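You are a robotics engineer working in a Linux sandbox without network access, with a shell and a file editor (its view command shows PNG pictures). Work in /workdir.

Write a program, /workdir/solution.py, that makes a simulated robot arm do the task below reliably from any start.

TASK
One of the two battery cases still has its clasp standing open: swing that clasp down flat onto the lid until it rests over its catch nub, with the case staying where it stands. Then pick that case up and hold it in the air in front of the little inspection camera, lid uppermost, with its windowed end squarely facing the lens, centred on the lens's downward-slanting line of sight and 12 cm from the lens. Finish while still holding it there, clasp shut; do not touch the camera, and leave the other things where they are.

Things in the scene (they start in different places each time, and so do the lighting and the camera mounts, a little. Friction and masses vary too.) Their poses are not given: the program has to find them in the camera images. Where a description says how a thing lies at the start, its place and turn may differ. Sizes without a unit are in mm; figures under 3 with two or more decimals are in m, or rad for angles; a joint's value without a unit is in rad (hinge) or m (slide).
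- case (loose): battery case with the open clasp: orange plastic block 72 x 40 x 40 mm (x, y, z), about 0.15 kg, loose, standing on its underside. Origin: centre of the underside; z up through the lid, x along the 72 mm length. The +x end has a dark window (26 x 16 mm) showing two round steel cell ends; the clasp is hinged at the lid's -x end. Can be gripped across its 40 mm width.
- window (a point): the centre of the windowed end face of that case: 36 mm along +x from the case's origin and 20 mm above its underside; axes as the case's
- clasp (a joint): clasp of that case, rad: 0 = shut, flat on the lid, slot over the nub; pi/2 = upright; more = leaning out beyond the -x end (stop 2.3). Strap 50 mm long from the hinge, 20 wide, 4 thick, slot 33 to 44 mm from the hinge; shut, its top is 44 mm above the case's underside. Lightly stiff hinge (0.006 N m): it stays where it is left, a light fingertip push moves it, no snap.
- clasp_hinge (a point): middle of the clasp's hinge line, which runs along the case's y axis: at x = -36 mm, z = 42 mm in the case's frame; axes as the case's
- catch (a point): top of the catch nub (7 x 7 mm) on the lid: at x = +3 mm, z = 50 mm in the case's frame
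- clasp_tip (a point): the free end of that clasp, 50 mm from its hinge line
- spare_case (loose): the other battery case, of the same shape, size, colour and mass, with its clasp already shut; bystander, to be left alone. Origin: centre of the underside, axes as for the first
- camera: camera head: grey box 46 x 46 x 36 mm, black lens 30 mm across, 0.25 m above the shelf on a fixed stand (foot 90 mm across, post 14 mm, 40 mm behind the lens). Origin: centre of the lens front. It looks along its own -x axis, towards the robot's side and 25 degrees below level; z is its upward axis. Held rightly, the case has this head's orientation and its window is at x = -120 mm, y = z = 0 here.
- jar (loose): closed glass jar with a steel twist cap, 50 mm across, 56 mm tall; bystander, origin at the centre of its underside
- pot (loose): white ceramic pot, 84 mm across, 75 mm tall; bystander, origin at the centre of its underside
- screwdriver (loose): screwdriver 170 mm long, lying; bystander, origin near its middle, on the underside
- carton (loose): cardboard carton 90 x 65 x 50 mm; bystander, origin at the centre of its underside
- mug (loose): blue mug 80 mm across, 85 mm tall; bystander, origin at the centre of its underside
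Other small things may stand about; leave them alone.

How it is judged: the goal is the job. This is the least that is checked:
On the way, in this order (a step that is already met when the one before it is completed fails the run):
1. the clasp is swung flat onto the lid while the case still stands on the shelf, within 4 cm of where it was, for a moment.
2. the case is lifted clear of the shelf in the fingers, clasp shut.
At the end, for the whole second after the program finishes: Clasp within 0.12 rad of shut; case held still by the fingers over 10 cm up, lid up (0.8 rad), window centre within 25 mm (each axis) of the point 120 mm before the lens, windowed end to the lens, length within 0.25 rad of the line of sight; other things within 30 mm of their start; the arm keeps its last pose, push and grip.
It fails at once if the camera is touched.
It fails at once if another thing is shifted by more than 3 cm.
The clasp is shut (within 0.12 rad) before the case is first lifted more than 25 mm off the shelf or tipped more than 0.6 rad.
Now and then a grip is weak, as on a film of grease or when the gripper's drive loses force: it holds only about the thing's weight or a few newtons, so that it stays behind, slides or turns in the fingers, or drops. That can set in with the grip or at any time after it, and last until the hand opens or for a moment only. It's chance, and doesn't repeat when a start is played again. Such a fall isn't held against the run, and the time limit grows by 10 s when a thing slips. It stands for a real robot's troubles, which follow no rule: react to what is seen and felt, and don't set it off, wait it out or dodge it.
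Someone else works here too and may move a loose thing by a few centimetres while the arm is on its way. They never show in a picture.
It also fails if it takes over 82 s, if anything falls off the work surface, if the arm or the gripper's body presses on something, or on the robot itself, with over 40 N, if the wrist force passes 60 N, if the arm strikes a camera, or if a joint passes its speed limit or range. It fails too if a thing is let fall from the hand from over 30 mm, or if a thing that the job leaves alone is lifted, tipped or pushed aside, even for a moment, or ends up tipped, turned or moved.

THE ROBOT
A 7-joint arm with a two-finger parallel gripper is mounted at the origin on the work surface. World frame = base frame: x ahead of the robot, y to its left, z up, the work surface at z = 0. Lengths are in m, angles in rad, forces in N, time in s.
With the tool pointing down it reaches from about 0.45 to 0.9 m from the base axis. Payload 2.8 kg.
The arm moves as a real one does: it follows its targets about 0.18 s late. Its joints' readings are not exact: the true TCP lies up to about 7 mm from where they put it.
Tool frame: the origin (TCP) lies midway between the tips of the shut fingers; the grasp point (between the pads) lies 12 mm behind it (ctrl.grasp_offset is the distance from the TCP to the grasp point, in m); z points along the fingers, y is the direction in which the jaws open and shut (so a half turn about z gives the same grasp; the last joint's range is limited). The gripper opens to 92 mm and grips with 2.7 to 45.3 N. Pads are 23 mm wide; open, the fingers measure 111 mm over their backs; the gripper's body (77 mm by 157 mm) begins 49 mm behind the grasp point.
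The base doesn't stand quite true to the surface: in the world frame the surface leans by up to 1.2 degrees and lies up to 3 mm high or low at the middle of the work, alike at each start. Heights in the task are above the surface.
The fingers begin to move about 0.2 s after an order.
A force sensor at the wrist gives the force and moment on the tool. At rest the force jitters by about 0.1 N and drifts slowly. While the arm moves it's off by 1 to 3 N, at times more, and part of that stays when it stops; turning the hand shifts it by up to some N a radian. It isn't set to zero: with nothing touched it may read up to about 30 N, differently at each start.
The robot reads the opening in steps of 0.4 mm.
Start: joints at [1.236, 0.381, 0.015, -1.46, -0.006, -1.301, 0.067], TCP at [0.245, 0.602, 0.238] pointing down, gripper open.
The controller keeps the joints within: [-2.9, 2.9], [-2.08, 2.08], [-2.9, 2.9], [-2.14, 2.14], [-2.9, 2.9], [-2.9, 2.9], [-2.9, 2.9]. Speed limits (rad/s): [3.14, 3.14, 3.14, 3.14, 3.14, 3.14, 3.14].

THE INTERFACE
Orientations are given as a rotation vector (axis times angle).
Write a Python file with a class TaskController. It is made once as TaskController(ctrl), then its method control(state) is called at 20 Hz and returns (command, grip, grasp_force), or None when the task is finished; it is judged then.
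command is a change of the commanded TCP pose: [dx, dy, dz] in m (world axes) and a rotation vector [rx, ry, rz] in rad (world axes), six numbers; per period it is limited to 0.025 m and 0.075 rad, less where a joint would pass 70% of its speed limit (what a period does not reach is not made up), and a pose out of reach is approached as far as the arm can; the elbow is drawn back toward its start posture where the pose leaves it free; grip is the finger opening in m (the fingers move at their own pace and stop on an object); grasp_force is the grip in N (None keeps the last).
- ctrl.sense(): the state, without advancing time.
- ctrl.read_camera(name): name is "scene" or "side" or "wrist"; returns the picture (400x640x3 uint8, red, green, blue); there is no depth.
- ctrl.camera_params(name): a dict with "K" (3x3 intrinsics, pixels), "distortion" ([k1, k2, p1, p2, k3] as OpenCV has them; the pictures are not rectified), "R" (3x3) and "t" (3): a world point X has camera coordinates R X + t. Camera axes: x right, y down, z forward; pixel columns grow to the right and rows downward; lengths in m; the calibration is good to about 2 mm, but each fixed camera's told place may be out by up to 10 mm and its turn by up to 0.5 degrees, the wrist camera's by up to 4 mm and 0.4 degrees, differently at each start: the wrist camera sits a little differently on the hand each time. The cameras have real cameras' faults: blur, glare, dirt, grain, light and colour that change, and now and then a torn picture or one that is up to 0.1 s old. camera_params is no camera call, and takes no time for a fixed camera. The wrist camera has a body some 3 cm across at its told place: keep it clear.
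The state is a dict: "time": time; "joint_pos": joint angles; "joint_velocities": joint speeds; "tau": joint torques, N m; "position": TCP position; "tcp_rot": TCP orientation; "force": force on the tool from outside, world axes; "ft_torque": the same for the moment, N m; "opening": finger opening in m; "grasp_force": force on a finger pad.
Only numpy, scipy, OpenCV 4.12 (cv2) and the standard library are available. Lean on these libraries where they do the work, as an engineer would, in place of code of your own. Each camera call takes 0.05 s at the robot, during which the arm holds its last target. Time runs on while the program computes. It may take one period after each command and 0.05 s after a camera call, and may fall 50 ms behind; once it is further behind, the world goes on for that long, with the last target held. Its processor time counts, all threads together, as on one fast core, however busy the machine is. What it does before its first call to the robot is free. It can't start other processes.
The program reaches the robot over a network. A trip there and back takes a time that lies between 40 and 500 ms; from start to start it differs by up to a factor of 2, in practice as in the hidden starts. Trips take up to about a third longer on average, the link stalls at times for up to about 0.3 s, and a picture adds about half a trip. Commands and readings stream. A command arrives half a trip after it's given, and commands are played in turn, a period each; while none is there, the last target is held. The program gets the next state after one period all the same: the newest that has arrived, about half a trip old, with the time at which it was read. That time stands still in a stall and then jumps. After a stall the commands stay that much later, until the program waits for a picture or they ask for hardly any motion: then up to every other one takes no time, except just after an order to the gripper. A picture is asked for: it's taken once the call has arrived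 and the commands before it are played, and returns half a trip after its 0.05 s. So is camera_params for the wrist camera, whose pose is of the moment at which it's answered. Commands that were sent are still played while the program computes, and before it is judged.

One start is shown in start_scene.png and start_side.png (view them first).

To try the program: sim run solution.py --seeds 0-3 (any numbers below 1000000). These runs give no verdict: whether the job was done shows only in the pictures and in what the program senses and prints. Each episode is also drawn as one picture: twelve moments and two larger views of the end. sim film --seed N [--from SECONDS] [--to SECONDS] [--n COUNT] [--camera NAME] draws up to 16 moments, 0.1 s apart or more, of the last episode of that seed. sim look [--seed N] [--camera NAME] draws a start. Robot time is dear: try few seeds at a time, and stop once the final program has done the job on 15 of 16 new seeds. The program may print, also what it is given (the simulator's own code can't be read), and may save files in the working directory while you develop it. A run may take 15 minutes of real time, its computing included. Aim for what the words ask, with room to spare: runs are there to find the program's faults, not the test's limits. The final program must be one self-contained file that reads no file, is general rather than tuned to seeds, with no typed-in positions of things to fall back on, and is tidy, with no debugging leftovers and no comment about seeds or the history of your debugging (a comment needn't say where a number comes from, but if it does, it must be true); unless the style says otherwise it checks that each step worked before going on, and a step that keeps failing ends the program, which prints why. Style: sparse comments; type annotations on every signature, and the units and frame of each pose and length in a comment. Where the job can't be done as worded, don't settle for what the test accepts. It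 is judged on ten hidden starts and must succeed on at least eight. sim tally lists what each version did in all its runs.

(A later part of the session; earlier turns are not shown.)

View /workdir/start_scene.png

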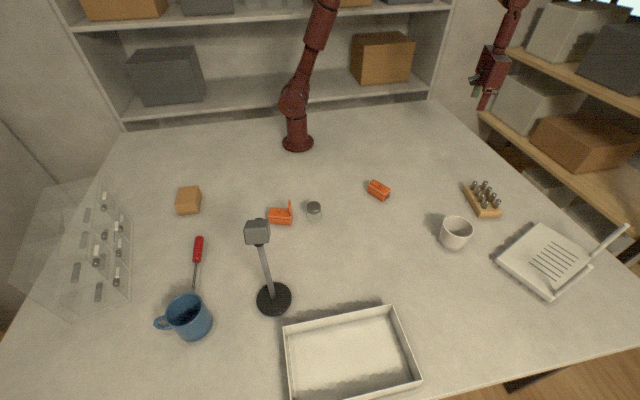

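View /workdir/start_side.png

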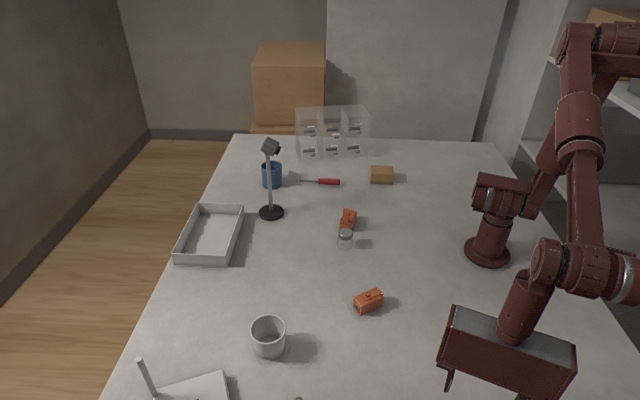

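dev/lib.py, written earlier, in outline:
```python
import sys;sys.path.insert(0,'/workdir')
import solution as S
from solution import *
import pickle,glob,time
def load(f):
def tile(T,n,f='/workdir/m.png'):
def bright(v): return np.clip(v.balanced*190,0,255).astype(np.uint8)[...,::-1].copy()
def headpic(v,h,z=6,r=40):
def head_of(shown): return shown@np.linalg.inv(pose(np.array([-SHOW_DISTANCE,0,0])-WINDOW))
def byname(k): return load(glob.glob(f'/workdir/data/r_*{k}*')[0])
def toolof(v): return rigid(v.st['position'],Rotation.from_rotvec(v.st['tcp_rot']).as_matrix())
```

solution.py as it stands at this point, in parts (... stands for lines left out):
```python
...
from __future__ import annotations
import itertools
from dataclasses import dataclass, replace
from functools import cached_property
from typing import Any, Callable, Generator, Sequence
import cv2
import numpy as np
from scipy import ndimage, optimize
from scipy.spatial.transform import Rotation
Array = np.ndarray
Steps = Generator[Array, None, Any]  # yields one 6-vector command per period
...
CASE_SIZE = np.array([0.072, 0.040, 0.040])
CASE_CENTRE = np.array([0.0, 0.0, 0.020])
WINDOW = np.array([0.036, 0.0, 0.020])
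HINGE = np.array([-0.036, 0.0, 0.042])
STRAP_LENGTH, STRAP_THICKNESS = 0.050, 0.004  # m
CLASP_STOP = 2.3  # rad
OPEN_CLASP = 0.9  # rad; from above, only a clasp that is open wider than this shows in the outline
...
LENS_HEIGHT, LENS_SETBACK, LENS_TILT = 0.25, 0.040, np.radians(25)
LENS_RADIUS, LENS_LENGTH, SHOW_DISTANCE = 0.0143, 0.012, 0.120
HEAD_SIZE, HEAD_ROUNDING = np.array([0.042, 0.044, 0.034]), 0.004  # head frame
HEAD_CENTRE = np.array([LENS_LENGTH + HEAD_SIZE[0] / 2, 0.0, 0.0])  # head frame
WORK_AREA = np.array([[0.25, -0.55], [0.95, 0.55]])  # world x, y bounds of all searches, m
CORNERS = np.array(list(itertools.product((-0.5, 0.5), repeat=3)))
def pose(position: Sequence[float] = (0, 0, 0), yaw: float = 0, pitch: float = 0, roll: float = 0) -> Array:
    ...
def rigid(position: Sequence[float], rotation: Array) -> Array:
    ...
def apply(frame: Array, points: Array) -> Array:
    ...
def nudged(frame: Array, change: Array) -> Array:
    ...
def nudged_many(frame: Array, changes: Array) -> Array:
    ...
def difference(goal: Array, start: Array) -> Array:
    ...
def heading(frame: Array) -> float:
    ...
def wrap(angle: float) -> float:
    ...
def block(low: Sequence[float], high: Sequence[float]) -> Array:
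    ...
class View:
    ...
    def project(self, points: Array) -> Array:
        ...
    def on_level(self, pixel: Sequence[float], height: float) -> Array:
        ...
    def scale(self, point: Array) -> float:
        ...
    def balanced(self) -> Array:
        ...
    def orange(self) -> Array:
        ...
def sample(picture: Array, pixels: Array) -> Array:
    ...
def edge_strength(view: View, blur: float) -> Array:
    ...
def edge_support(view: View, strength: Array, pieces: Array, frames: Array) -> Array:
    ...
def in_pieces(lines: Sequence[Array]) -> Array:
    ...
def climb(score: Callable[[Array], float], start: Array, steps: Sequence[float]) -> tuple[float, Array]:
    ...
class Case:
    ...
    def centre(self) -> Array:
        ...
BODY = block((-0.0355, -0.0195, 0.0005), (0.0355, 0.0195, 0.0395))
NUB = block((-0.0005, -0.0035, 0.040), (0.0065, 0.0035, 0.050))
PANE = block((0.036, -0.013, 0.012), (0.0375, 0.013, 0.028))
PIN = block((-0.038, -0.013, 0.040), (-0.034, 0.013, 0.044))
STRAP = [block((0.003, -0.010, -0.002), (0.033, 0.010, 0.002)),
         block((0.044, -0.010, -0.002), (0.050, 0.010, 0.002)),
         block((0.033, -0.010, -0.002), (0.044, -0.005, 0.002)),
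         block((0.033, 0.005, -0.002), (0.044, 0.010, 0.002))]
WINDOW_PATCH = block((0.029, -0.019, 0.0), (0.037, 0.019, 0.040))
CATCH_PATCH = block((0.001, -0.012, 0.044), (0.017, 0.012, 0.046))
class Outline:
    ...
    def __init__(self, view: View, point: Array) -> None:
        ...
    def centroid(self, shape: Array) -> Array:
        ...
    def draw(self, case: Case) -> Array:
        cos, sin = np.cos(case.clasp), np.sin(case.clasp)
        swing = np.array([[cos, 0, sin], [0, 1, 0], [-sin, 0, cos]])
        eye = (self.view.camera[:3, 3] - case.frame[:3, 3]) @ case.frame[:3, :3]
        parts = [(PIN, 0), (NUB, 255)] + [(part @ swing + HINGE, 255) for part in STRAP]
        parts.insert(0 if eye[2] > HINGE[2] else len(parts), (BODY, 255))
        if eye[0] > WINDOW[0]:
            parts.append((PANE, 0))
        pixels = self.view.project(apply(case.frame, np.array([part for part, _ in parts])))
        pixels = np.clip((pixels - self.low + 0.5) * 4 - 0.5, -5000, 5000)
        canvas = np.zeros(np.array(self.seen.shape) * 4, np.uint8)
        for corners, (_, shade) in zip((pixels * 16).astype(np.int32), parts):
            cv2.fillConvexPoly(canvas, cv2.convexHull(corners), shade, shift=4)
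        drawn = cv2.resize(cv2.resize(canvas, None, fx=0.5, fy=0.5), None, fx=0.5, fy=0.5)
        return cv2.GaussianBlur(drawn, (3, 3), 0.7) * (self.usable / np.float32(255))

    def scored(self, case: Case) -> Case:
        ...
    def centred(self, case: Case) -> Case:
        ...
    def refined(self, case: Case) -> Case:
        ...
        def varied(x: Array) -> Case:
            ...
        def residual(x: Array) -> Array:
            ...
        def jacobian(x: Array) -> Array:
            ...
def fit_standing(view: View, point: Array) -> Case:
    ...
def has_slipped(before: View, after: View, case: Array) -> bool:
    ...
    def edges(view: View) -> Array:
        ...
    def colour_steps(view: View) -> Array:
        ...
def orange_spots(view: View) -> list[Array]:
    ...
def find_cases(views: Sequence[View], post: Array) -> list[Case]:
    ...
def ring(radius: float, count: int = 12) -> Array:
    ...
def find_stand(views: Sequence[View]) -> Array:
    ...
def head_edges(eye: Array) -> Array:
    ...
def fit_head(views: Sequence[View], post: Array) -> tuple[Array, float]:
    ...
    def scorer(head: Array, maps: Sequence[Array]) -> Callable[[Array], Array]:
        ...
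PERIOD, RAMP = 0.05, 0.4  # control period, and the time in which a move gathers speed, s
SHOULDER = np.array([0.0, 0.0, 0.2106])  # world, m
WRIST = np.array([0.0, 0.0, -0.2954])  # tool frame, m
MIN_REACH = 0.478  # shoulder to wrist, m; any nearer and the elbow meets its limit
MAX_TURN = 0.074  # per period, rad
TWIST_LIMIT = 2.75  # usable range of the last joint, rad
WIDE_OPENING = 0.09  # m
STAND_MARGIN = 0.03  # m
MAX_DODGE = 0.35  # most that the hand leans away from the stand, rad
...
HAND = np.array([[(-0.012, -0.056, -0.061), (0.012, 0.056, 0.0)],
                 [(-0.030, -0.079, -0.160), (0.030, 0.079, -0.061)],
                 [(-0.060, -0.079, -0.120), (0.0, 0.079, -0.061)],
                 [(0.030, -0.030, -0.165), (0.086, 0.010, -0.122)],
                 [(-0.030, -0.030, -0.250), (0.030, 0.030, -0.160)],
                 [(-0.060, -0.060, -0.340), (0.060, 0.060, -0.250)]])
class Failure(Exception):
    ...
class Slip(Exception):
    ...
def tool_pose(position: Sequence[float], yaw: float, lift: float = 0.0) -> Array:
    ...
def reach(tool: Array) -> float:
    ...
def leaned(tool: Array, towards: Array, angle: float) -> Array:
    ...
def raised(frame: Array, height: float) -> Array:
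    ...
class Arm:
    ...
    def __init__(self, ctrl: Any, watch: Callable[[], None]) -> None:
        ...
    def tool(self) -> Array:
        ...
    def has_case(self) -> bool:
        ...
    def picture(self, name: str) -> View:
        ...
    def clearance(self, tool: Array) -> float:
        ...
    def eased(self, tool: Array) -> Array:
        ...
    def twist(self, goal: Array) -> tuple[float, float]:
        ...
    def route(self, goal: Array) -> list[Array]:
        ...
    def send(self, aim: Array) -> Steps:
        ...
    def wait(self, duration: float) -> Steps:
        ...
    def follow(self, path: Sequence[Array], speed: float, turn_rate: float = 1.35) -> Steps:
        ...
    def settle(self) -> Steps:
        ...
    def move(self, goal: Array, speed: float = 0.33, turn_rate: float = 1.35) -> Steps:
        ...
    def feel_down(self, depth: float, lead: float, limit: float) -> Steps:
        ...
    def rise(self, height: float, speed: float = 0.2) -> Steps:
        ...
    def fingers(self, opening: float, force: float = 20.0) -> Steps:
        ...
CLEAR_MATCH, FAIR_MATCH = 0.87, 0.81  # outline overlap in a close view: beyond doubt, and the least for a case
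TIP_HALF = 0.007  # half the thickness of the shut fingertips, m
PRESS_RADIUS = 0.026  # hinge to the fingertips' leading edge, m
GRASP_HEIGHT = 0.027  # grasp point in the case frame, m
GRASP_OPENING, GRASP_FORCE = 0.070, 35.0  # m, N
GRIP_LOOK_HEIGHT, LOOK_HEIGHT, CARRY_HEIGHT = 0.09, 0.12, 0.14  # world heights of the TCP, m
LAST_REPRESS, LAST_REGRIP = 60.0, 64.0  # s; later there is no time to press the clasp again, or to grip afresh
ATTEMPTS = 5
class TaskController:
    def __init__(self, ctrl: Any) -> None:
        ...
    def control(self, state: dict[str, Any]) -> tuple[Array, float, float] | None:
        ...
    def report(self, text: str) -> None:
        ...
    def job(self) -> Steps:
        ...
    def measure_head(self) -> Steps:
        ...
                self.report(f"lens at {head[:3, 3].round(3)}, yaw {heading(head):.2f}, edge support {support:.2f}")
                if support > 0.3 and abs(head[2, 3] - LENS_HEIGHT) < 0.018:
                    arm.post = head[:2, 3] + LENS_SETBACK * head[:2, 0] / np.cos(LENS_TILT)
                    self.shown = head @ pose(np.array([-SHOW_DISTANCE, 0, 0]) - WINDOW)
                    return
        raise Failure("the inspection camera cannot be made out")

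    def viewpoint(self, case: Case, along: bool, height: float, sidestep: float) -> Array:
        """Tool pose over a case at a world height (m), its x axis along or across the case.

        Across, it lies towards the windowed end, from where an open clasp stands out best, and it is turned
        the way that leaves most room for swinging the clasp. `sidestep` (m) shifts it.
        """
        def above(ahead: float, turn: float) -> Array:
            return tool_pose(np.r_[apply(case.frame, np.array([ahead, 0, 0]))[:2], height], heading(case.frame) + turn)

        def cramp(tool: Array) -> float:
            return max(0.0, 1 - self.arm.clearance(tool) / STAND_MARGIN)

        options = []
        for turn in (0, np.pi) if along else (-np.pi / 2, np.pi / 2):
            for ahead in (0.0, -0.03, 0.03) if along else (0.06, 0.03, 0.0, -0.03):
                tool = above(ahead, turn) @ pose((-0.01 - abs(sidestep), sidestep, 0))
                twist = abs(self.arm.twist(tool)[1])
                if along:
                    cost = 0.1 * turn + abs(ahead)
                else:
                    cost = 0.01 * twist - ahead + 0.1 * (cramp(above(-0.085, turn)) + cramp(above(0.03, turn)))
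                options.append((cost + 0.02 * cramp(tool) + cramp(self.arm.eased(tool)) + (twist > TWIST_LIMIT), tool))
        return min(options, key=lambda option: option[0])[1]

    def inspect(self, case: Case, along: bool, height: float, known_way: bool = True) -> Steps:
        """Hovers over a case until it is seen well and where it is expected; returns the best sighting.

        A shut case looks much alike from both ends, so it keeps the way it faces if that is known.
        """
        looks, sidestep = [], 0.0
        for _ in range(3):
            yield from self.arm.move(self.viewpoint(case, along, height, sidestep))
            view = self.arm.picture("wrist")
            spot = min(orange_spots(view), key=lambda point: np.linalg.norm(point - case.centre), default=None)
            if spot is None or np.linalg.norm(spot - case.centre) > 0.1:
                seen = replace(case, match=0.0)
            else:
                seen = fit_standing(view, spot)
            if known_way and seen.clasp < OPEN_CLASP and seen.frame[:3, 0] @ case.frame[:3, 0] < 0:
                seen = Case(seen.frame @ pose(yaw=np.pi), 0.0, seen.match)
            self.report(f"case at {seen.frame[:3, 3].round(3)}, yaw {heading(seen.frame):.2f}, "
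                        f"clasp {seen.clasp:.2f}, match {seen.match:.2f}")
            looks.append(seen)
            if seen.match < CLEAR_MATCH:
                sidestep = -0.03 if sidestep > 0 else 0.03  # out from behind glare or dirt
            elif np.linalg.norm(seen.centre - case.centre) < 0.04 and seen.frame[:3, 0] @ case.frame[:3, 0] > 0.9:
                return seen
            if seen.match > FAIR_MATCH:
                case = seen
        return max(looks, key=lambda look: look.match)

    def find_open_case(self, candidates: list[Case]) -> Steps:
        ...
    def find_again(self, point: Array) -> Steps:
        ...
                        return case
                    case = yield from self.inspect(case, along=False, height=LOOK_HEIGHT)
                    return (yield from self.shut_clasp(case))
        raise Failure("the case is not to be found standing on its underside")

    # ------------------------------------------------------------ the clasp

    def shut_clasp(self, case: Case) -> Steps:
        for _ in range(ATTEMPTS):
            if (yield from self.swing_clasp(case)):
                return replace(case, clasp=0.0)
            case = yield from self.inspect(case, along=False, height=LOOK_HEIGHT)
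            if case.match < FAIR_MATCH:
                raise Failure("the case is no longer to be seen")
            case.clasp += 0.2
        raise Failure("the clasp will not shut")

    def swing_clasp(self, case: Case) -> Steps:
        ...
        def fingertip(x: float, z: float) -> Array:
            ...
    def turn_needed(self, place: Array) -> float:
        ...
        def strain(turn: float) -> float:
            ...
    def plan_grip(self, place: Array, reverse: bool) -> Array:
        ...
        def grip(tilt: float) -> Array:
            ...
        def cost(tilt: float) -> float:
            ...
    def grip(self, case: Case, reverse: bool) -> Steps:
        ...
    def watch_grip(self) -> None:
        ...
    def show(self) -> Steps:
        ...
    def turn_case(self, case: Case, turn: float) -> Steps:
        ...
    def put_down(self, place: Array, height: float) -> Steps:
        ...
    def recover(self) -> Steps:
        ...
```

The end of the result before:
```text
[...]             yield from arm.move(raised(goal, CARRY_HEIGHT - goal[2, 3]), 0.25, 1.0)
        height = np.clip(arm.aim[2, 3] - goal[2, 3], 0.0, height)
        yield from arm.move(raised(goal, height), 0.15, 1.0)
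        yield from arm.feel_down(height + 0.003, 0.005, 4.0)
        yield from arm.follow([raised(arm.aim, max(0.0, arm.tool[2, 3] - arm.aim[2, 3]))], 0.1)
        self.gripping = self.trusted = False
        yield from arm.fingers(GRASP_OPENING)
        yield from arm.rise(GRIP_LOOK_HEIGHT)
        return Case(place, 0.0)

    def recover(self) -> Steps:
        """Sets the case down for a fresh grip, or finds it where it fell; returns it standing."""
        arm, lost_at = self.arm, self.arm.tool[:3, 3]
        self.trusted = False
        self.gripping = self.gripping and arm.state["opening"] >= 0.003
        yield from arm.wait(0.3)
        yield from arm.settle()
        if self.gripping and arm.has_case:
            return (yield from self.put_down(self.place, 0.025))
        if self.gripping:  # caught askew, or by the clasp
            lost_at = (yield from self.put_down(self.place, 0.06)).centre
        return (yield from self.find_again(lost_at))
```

```bash
cd /workdir; python3 - <<'E'
s=open('solution.py').read()
s=s.replace("height: float, sidestep: float) -> Array:","height: float, poor_looks: int) -> Array:")
s=s.replace("the way that leaves most room for swinging the clasp. `sidestep` (m) shifts it.","the way that leaves most room for swinging the clasp. After poor looks it moves on, to get clear of\n        glare, dirt or something orange in the background.")
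s=s.replace('''        options = []
        for turn in (0, np.pi) if along''','''        options, aside = [], (0.0, 0.03, -0.03)[poor_looks] if along else 0.0
        for turn in (0, np.pi) if along''')
s=s.replace("tool = above(ahead, turn) @ pose((-0.01 - abs(sidestep), sidestep, 0))","tool = above(ahead, turn) @ pose((-0.01 - abs(aside), aside, 0))")
s=s.replace("else (0.06, 0.03, 0.0, -0.03):","else (0.06, 0.03, 0.0, -0.03, -0.06):")
s=s.replace("                    cost = 0.01 * twist - ahead + 0.1 * (cramp(above(-0.085, turn)) + cramp(above(0.03, turn)))","                    cost = 0.01 * twist + abs(ahead - 0.06 * (1 - poor_looks))\n                    cost += 0.1 * (cramp(above(-0.085, turn)) + cramp(above(0.03, turn)))")
s=s.replace("        looks, sidestep = [], 0.0\n        for _ in range(3):\n            yield from self.arm.move(self.viewpoint(case, along, height, sidestep))","        looks: list[Case] = []\n        for _ in range(3):\n            poor_looks = sum(look.match <= CLEAR_MATCH for look in looks)\n            yield from self.arm.move(self.viewpoint(case, along, height, poor_looks))")
s=s.replace('''            if seen.match < CLEAR_MATCH:
                sidestep = -0.03 if sidestep > 0 else 0.03  # out from behind glare or dirt
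            elif np.linalg.norm(seen.centre - case.centre) < 0.04 and seen.frame[:3, 0] @ case.frame[:3, 0] > 0.9:
''','''            expected = np.linalg.norm(seen.centre - case.centre) < 0.04 and seen.frame[:3, 0] @ case.frame[:3, 0] > 0.9
            if expected and seen.match > CLEAR_MATCH:
''')
s=s.replace('''        pixels = np.clip((pixels - self.low + 0.5) * 4 - 0.5, -5000, 5000)
''','''        pixels = np.clip((pixels - self.low + 0.5) * 4 - 0.5, -5000, 5000)  # drawn at four times the size
''')
s=s.replace("    def shut_clasp(self, case: Case) -> Steps:\n","    def shut_clasp(self, case: Case) -> Steps:\n        \"\"\"Swings the clasp until it gauges flat; returns the case.\"\"\"\n")
open('solution.py','w').write(s)
E
awk 'length>120{print FILENAME": "FNR}' solution.py; sed -n 296,712p solution.py | head -c 26000; OMP_NUM_THREADS=1 python3 dev/kin.py 60
```

```bash
cd /workdir; python3 - <<'E'
import sys;sys.path.insert(0,'dev')
from lib import *
V=load(-1)[0][0];R=[]
for s in range(100,160):
    v=View(cv2.imread(f'looks/s{s}.png')[...,::-1].copy(),V.intrinsics,V.camera,V.usable)
    C=find_cases([v],find_stand([v]));env=[c for c in C if np.linalg.norm(c.centre[:2]-[.34,-.14])<.05]
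    for c in C:
        if env and c.clasp>.9 and c is not env[0]: R.append((round(np.linalg.norm(apply(c.frame,np.array([-.12,0,0]))[:2]-env[0].centre[:2]),3),s,c.clasp,c.match))
print(sorted(R)[:4])
E
```

```text

    # Light, glare and background change on the way, so three comparisons vote.
    still, shifted = [], []
    for patch, feature in ((WINDOW_PATCH, edges), (WINDOW_PATCH, colour_steps), (CATCH_PATCH, edges)):
        corners = before.project(apply(case, patch))
        (left, top), (right, bottom) = corners.min(0).astype(int) - [0, 4], corners.max(0).astype(int)
        scores = cv2.matchTemplate(feature(after)[top - 20:bottom + 20, left - 1:right + 1],
                                   feature(before)[top:bottom, left:right], cv2.TM_CCOEFF_NORMED).max(1)
        rows = np.abs(np.arange(-20, 21))
        still.append(scores[rows <= 1].max())
        shifted.append(scores[rows >= 3].max())
    return sum(still) < 1.1 or sum(shifted) > sum(still) + 0.12 or shifted[-1] > still[-1] + 0.2


def orange_spots(view: View) -> list[Array]:
    """World points (m), at the height of a case's centre, of orange patches of about a case's size."""
    count, labels, stats, centroids = cv2.connectedComponentsWithStats((view.orange > 0.5).astype(np.uint8))
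    spots = []
    for label in range(1, count):
        point = view.on_level(centroids[label], 0.025)
        inside = np.all((WORK_AREA[0] < point[:2]) & (point[:2] < WORK_AREA[1]))
        if inside and 0.0012 < stats[label, cv2.CC_STAT_AREA] / view.scale(point) ** 2 < 0.016:
            red, green, blue = np.median(view.balanced[labels == label], axis=0)
            if 0.08 < (green - blue) / (red - blue) < max((red - blue) / red, 0.36):  # neither red nor cardboard
                spots.append(np.r_[point[:2], CASE_CENTRE[2]])
    return spots


def find_cases(views: Sequence[View], post: Array) -> list[Case]:
    """Things that look like a case, the likeliest to have an open clasp first; none by the post (world x, y, m)."""
    fits = [fit_standing(view, spot) for view in views for spot in orange_spots(view)
            if np.linalg.norm(spot[:2] - post) > 0.06]
    cases: list[Case] = []
    for fit in sorted(fits, key=lambda case: -case.match - 0.1 * (case.clasp > OPEN_CLASP and case.match > 0.8)):
        if all(np.linalg.norm(fit.centre - case.centre) > 0.04 for case in cases):
            cases.append(fit)
    return cases


# ---------------------------------------------------------------- finding the inspection camera

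def ring(radius: float, count: int = 12) -> Array:
    angles = np.linspace(0, 2 * np.pi, count, endpoint=False)
    return radius * np.column_stack([np.cos(angles), np.sin(angles), np.zeros(count)])


def find_stand(views: Sequence[View]) -> Array:
    """World x, y (m) of the post: where all views show a dark foot with a dark head above it."""
    grid = np.mgrid[WORK_AREA[0, 0]:WORK_AREA[1, 0]:0.007, WORK_AREA[0, 1]:WORK_AREA[1, 1]:0.007]
    places = np.column_stack([grid.reshape(2, -1).T, np.zeros(grid[0].size)])[:, None]
    score = np.ones(len(places))
    for view in views:
        grey = cv2.GaussianBlur(view.balanced.max(2), (0, 0), 1.2)
        dark = 1 - grey / np.maximum(cv2.morphologyEx(grey, cv2.MORPH_CLOSE, np.ones((45, 45))), 0.05)
        for height, axes, inner, outer in ((0.008, np.eye(3), 0.030, 0.062),
                                           (LENS_HEIGHT + 0.015, view.camera[:3, :3].T, 0.012, 0.048)):
            within, around = (sample(dark, view.project(places + [0, 0, height] + ring(radius) @ axes))
                              for radius in (inner, outer))
            score *= np.maximum(within.mean(1) - np.median(around, axis=1), 0) + 0.04
    return places[np.argmax(score), 0, :2]


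def head_edges(eye: Array) -> Array:
    """Short pieces (n, 2, 3) of the head's edges that show from `eye`; all in the head frame, m."""
    lines = []
    half = HEAD_SIZE / 2 - HEAD_ROUNDING
    for along, across in enumerate(([1, 2], [0, 2], [0, 1])):
        for signs in np.array(list(itertools.product((-1, 1), repeat=2))):
            towards_eye = signs * (eye - HEAD_CENTRE)[across] - half[across]
            if towards_eye.max() > 0:
                normal = np.ones(2) if towards_eye.min() > 0 else np.abs(towards_eye[::-1])
                line = np.zeros((9, 3))
                line[:, across] = signs * (half[across] + HEAD_ROUNDING * normal / np.linalg.norm(normal))
                line[:, along] = np.linspace(-1, 1, 9) * half[along]
                lines.append(line + HEAD_CENTRE)
    facing = np.arctan2(eye[2], eye[1])
    for depth, start, stop in ((0.0, np.pi / 2, 3 * np.pi / 2), (LENS_LENGTH, -np.pi / 2, np.pi / 2)):
        angles = facing + np.linspace(start, stop, 11)
        lines.append(np.column_stack([np.full(11, depth), LENS_RADIUS * np.cos(angles), LENS_RADIUS * np.sin(angles)]))
    for side in (0, -1):
        lines.append(np.linspace(lines[-1 + side][side] * [0, 1, 1], lines[-1 + side][side], 4))
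    return in_pieces(lines)


def fit_head(views: Sequence[View], post: Array) -> tuple[Array, float]:
    """Head pose fitted to close views, from the post's rough world x, y (m), and its edges' support (0 to 1)."""
    axes = np.eye(6)[[0, 1, 2, 5]]
    coarse, fine = ([edge_strength(view, blur) for view in views] for blur in (2.0, 0.5))

    def scorer(head: Array, maps: Sequence[Array]) -> Callable[[Array], Array]:
        edges = [head_edges(apply(np.linalg.inv(head), view.camera[:3, 3])) for view in views]
        return lambda changes: np.prod([edge_support(*sight, nudged_many(head, np.atleast_2d(changes) @ axes))
                                        for sight in zip(views, maps, edges)], axis=0) ** (1 / len(views))

    shifts = np.mgrid[-0.03:0.051:0.005, -0.025:0.026:0.005, -0.012:0.013:0.006, 0:1].reshape(4, -1).T
    starts = []
    for yaw in np.arange(-0.8, 0.81, 0.2):
        head = pose(np.r_[post, LENS_HEIGHT], yaw) @ pose((-LENS_SETBACK, 0, 0), pitch=-LENS_TILT)
        scores = scorer(head, coarse)(shifts)
        starts.append((scores.max(), nudged(head, shifts[np.argmax(scores)] @ axes)))
    fits = []
    for _, head in sorted(starts, key=lambda start: -start[0])[:3]:
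        score = scorer(head, fine)
        support, change = climb(lambda x: score(x)[0], np.zeros(4), (0.002, 0.002, 0.002, 0.06))
        fits.append((nudged(head, change @ axes), support))
    return max(fits, key=lambda fit: fit[1])


# ---------------------------------------------------------------- the arm

PERIOD, RAMP = 0.05, 0.4  # control period, and the time in which a move gathers speed, s
SHOULDER = np.array([0.0, 0.0, 0.2106])  # world, m
WRIST = np.array([0.0, 0.0, -0.2954])  # tool frame, m
MIN_REACH = 0.478  # shoulder to wrist, m; any nearer and the elbow meets its limit
MAX_TURN = 0.074  # per period, rad
TWIST_LIMIT = 2.75  # usable range of the last joint, rad
WIDE_OPENING = 0.09  # m
STAND_MARGIN = 0.03  # m
MAX_DODGE = 0.35  # most that the hand leans away from the stand, rad

# Boxes (low corner, high corner) around fingers, body, the body's bulge, wrist camera, neck and wrist; tool frame, m.
HAND = np.array([[(-0.012, -0.056, -0.061), (0.012, 0.056, 0.0)],
                 [(-0.030, -0.079, -0.160), (0.030, 0.079, -0.061)],
                 [(-0.060, -0.079, -0.120), (0.0, 0.079, -0.061)],
                 [(0.030, -0.030, -0.165), (0.086, 0.010, -0.122)],
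                 [(-0.030, -0.030, -0.250), (0.030, 0.030, -0.160)],
                 [(-0.060, -0.060, -0.340), (0.060, 0.060, -0.250)]])


class Failure(Exception):
    """A step of the job cannot be done."""


class Slip(Exception):
    """The fingers do not hold the case as they should."""


def tool_pose(position: Sequence[float], yaw: float, lift: float = 0.0) -> Array:
    """Tool at a position (m), pointing down, its x axis at `yaw` and raised by `lift` (rad)."""
    return pose(position, yaw, -lift, np.pi)


def reach(tool: Array) -> float:
    return float(np.linalg.norm(apply(tool, WRIST) - SHOULDER))


def leaned(tool: Array, towards: Array, angle: float) -> Array:
    """The tool pose, leaned about the TCP by `angle` (rad) so that the wrist moves along a level world direction."""
    axis = np.array([-towards[1], towards[0], 0.0]) / np.linalg.norm(towards[:2])
    return nudged(tool, np.r_[0, 0, 0, axis * angle])


def raised(frame: Array, height: float) -> Array:
    return nudged(frame, np.array([0, 0, height, 0, 0, 0.0]))


class Arm:
    """Motions as generators of commands.

    `tool` is the measured TCP pose, `aim` the wanted one, and `target` the commanded one: the aim, eased.
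    """

    def __init__(self, ctrl: Any, watch: Callable[[], None]) -> None:
        self.ctrl, self.watch = ctrl, watch  # `watch` is called before each command and may raise
        self.state = ctrl.sense()
        self.target = self.aim = self.tool
        self.opening, self.grip_force = WIDE_OPENING, 20.0  # m, N
        self.post = np.full(2, np.nan)  # world x, y of the inspection camera's post, m
        self.lenses = {name: ctrl.camera_params(name) for name in ("scene", "side", "wrist")}
        self.mounts = {name: np.linalg.inv(rigid(lens["t"], lens["R"])) for name, lens in self.lenses.items()}
        self.mounts["wrist"] = np.linalg.inv(self.tool) @ self.mounts["wrist"]  # tool frame

    @property
    def tool(self) -> Array:
        return rigid(self.state["position"], Rotation.from_rotvec(self.state["tcp_rot"]).as_matrix())

    @property
    def has_case(self) -> bool:
        return abs(self.state["opening"] - CASE_SIZE[1]) < 0.005

    def picture(self, name: str) -> View:
        """Takes a picture; for the wrist camera the arm must be at rest."""
        lens = self.lenses[name]
        image = cv2.undistort(self.ctrl.read_camera(name), lens["K"], lens["distortion"])
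        self.state = self.ctrl.sense()
        view = View(image, lens["K"], self.mounts[name], np.ones(image.shape[:2], np.float32))
        if name == "wrist":
            inner = self.state["opening"] / 2
            fingers = [block((-0.014, side * (inner + 0.001), -0.061), (0.014, side * (inner + 0.016), 0.002))
                       for side in (-1, 1)]
            for part in fingers if not self.has_case else ():
                cv2.fillConvexPoly(view.usable, cv2.convexHull(view.project(part).astype(np.int32)), 0)
            view.usable[int(view.project(np.array([0.012, 0.0, -0.056]))[1]):] = 0
            view.camera = self.tool @ view.camera
        return view

    def clearance(self, tool: Array) -> float:
        """Least gap (m) between the hand at a pose and the inspection camera or its post."""
        heights = np.r_[np.arange(0.02, LENS_HEIGHT, 0.03), LENS_HEIGHT + 0.012]
        radii = np.r_[np.full(len(heights) - 1, 0.012), 0.046]
        balls = (np.column_stack([np.tile(self.post, (len(heights), 1)), heights]) - tool[:3, 3]) @ tool[:3, :3]
        outside = balls[:, None] - np.clip(balls[:, None], HAND[:, 0], HAND[:, 1])
        return float((np.linalg.norm(outside, axis=2) - radii[:, None]).min())

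    def eased(self, tool: Array) -> Array:
        """The tool pose, leaned about the TCP as far as the stand and then the elbow call for."""
        dodge = 0.0
        for _ in range(4):
            step = min((STAND_MARGIN - self.clearance(tool)) / 0.16, MAX_DODGE - dodge)
            if step <= 0:
                break
            tool, dodge = leaned(tool, tool[:2, 3] - self.post, step), dodge + step
        for _ in range(3):
            if reach(tool) < MIN_REACH:
                tool = leaned(tool, apply(tool, WRIST), (MIN_REACH - reach(tool)) / -WRIST[2])
        return tool

    def twist(self, goal: Array) -> tuple[float, float]:
        """The turn about the vertical (rad) that leads to `goal`, and the last joint's angle (rad) there."""
        now, then = apply(self.target, WRIST), apply(self.eased(goal), WRIST)
        unturned = self.state["joint_pos"][6] + np.arctan2(then[1], then[0]) - np.arctan2(now[1], now[0])
        turn = wrap(heading(goal) - heading(self.aim))
        if abs(unturned - turn) > np.pi:
            turn -= np.copysign(2 * np.pi, turn)
        return turn, unturned - turn

    def route(self, goal: Array) -> list[Array]:
        """Closely spaced poses to `goal`, bowed away from the stand as far as is needed."""
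        turn, _ = self.twist(goal)
        change = difference(nudged(goal, np.r_[0, 0, 0, 0, 0, -turn]), self.aim)
        middle = self.aim[:2, 3] + change[:2] / 2
        aside = np.r_[middle - self.post, 0] / np.linalg.norm(middle - self.post)
        back = -np.r_[self.post, 0] / np.linalg.norm(self.post)
        needed = min(0.7 * STAND_MARGIN, self.clearance(self.target) - 0.003, self.clearance(self.eased(goal)) - 0.003)
        for bow, away in itertools.product(np.arange(0, 0.17, 0.04), (back, aside)):
            path = [nudged(nudged(self.aim, change * s), np.r_[away * bow * np.sin(np.pi * s), 0, 0, turn * s])
                    for s in np.linspace(0, 1, 21)]
            if all(self.clearance(self.eased(tool)) > needed for tool in path):
                return path
        raise Failure("there is no clear way past the inspection camera")

    def send(self, aim: Array) -> Steps:
        self.watch()
        target = self.eased(aim)
        if self.clearance(target) < min(0.005, self.clearance(self.target)):
            raise Failure("the hand would come too near the inspection camera")
        command = difference(target, self.target)
        self.aim, self.target = aim, target
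        parts = 1 + int(np.linalg.norm(command[3:]) / MAX_TURN)
        yield from [command / parts] * parts

    def wait(self, duration: float) -> Steps:
        for _ in range(round(duration / PERIOD)):
            yield from self.send(self.aim)

    def follow(self, path: Sequence[Array], speed: float, turn_rate: float = 1.35) -> Steps:
        """Streams a path with gentle ends; `speed` (m/s) and `turn_rate` (rad/s) are its top rates."""
        path = [self.aim, *path]
        legs = [difference(b, a) for a, b in itertools.pairwise(path)]
        eased = np.array([difference(b, a) for a, b in itertools.pairwise(map(self.eased, path))])
        durations = np.maximum(np.linalg.norm(eased[:, :3], axis=1) / speed,
                               np.linalg.norm(eased[:, 3:], axis=1) / turn_rate)
        marks = np.r_[0, np.cumsum(durations + 1e-6)]
        ticks = np.arange(np.ceil((marks[-1] + RAMP) / PERIOD))
        rates = np.minimum(np.minimum(ticks, ticks[::-1]) + 0.5, RAMP / PERIOD)
        for place in np.interp(np.cumsum(rates) / rates.sum() * marks[-1], marks, np.arange(len(path))):
            index = min(int(place), len(legs) - 1)
            yield from self.send(nudged(path[index], legs[index] * (place - index)))

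    def settle(self) -> Steps:
        """Waits for the arm to come to rest; returns whether it rests at its target."""
        started = self.state["time"]
        while True:
            error = difference(self.target, self.tool)
            there = np.linalg.norm(error[:3]) < 0.0025 and np.linalg.norm(error[3:]) < 0.012
            slow = np.abs(self.state["joint_velocities"][3:]).max() < 0.03
            waited = self.state["time"] - started
            if there and slow and waited > 0.15 or waited > (1.5 if slow else 3.0):
                return there
            yield from self.send(self.aim)

    def move(self, goal: Array, speed: float = 0.33, turn_rate: float = 1.35) -> Steps:
        """A move through free space. What the controller leaves out near a limit is made up."""
        for attempt in range(3):
            yield from self.follow(self.route(goal), speed, turn_rate)
            if (yield from self.settle()):
                return
            miss = difference(self.target, self.tool)
            self.target = self.aim = self.tool
            if attempt > 0 and np.linalg.norm(miss[:3]) < 0.008 and np.linalg.norm(miss[3:]) < 0.08:
                return
        raise Failure(f"the arm does not reach {goal[:3, 3].round(3)}")

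    def feel_down(self, depth: float, lead: float, limit: float) -> Steps:
        """Lowers the tool by `depth` (m) at most; returns its world height (m) at a contact of `limit` (N), or None.

        The target runs no more than `lead` (m) ahead of the newest reading, which bounds the push.
        """
        start, unloaded = self.aim, self.state["force"][2]
        sent, last_sent = 0.0, self.state["time"]
        while self.state["force"][2] - unloaded < limit:
            sunk = start[2, 3] - self.state["position"][2]
            stuck = self.state["time"] - last_sent > 1.2
            if sent >= depth and (sunk > depth - 0.0015 or stuck):
                return None
            lead += 0.0005 * stuck
            ahead = min(sent + lead / 6, sunk + lead, depth)
            if ahead > sent + 2e-5:
                last_sent = self.state["time"]
            sent = max(sent, ahead)
            yield from self.send(raised(start, -sent))
        return float(self.state["position"][2])

    def rise(self, height: float, speed: float = 0.2) -> Steps:
        """Moves straight up or down to a world height (m) and waits there."""
        yield from self.follow([raised(self.aim, step) for step in np.linspace(0, height - self.aim[2, 3], 8)], speed)
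        yield from self.settle()

    def fingers(self, opening: float, force: float = 20.0) -> Steps:
        """Orders an opening (m) and waits until the fingers have got there or have stopped on something."""
        self.opening, self.grip_force = opening, force
        began = changed = self.state["time"]
        first = last = self.state["opening"]
        while abs(last - opening) > 0.002 and self.state["time"] - began < 3.0:
            yield from self.send(self.aim)
            if abs(self.state["opening"] - last) > 0.0005:
                last, changed = self.state["opening"], self.state["time"]
            if last != first and self.state["time"] - changed > 0.25:
                return


# ---------------------------------------------------------------- the job

CLEAR_MATCH, FAIR_MATCH = 0.87, 0.81  # outline overlap in a close view: beyond doubt, and the least for a case
TIP_HALF = 0.007  # half the thickness of the shut fingertips, m
PRESS_RADIUS = 0.026  # hinge to the fingertips' leading edge, m
GRASP_HEIGHT = 0.027  # grasp point in the case frame, m
GRASP_OPENING, GRASP_FORCE = 0.070, 35.0  # m, N
GRIP_LOOK_HEIGHT, LOOK_HEIGHT, CARRY_HEIGHT = 0.09, 0.12, 0.14  # world heights of the TCP, m
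LAST_REPRESS, LAST_REGRIP = 60.0, 64.0  # s; later there is no time to press the clasp again, or to grip afresh
ATTEMPTS = 5


class TaskController:
    def __init__(self, ctrl: Any) -> None:
        cv2.setNumThreads(1)
        self.arm = Arm(ctrl, self.watch_grip)
        self.grasp_offset = ctrl.grasp_offset  # m
        self.shown = np.eye(4)  # the case's pose in front of the lens
        self.place = np.eye(4)  # the case's pose where it was picked up
        self.shelf = 0.0  # world height of the surface under the case as the fingers find it, m
        self.others: list[Array] = []  # world positions of the other orange things, m
        self.held = np.eye(4)  # the case's pose in the tool frame
        self.gripping = False  # the fingers have been closed on the case
        self.trusted = False  # and it has not slipped since
        self.steps = self.job()

    def control(self, state: dict[str, Any]) -> tuple[Array, float, float] | None:
        self.arm.state = state
        try:
            return next(self.steps), self.arm.opening, self.arm.grip_force
        except StopIteration:
            return None
        except Failure as failure:
            self.report(f"giving up: {failure}")
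            return None

    def report(self, text: str) -> None:
        print(f"{self.arm.state['time']:5.1f} s  {text}")

    def job(self) -> Steps:
        views = [self.arm.picture("scene"), self.arm.picture("side")]
        self.arm.post = find_stand(views)
        candidates = find_cases(views, self.arm.post)
        yield from self.measure_head()
        case = yield from self.find_open_case(candidates)
        case = yield from self.shut_clasp(case)
        slipped = False
        for _ in range(ATTEMPTS):
            try:
                if slipped:
                    case, slipped = (yield from self.recover()), False
                case = yield from self.inspect(case, along=True, height=GRIP_LOOK_HEIGHT)
                if case.match < FAIR_MATCH or case.clasp > OPEN_CLASP:
                    case = yield from self.find_again(case.centre)
                elif turn := self.turn_needed(case.frame):
                    case = yield from self.turn_case(case, turn)
                else:
                    yield from self.grip(case, reverse=False)
                    yield from self.show()
                    self.report("done: the case is held in front of the lens, clasp shut")
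                    return
            except Slip as slip:
                self.report(f"slip: {slip}")
                slipped = True
        raise Failure("the case could not be picked up and held")

    # ------------------------------------------------------------ looking

    def measure_head(self) -> Steps:
        """Looks at the inspection camera from both sides and works out where the case belongs."""
        arm, views = self.arm, []
        for back, side, height in ((0.145, 0.10, 0.27), (0.145, -0.10, 0.27), (0.13, 0.0, 0.31)):
            bearing = np.arctan2(arm.post[1], arm.post[0])
            yield from arm.move(pose(np.r_[arm.post, 0], bearing) @ tool_pose((-back, side, height), 0, 0.45))
            views.append(arm.picture("wrist"))
            if len(views) > 1:
                head, support = fit_head(views, arm.post)
                self.report(f"lens at {head[:3, 3].round(3)}, yaw {heading(head):.2f}, edge support {support:.2f}")
                if support > 0.3 and abs(head[2, 3] - LENS_HEIGHT) < 0.018:
                    arm.post = head[:2, 3] + LENS_SETBACK * head[:2, 0] / np.cos(LENS_TILT)
                    self.shown = head @ pose(np.array([-SHOW_DISTANCE, 0, 0]) - WINDOW)
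                    return
        raise Failure("the inspection camera cannot be made out")

    def viewpoint(self, case: Case, along: bool, height: float, poor_looks: int) -> Array:
        """Tool pose over a case at a world height (m), its x axis along or across the case.
[0.245  0.6019 0.2383]
5 [0.45 0.17] [0.64 0.15] yaw -2.68 clear 0.030 clip 0.89 q4 2.14 q7 2.42 [-0.     0.001 -0.003  0.046  0.068  0.029] turn  32.1 s  done: the case is held in front of the lens, clasp shut
34 [ 0.46 -0.25] [0.6  0.17] yaw 1.81 clear 0.077 clip 0.87 q4 2.14 q7 2.20 [-0.002  0.007  0.001  0.009  0.003  0.004]   29.3 s  done: the case is held in front of the lens, clasp shut
[ 2 10]
```

```text
[(np.float64(0.012), 109, 2.2120237608634747, 0.44535669684410095), (np.float64(0.018), 152, 2.3, 0.47823283076286316), (np.float64(0.028), 119, 2.1427808118966833, 0.40542012453079224), (np.float64(0.032), 136, 2.096454119495441, 0.4155363440513611)]
```

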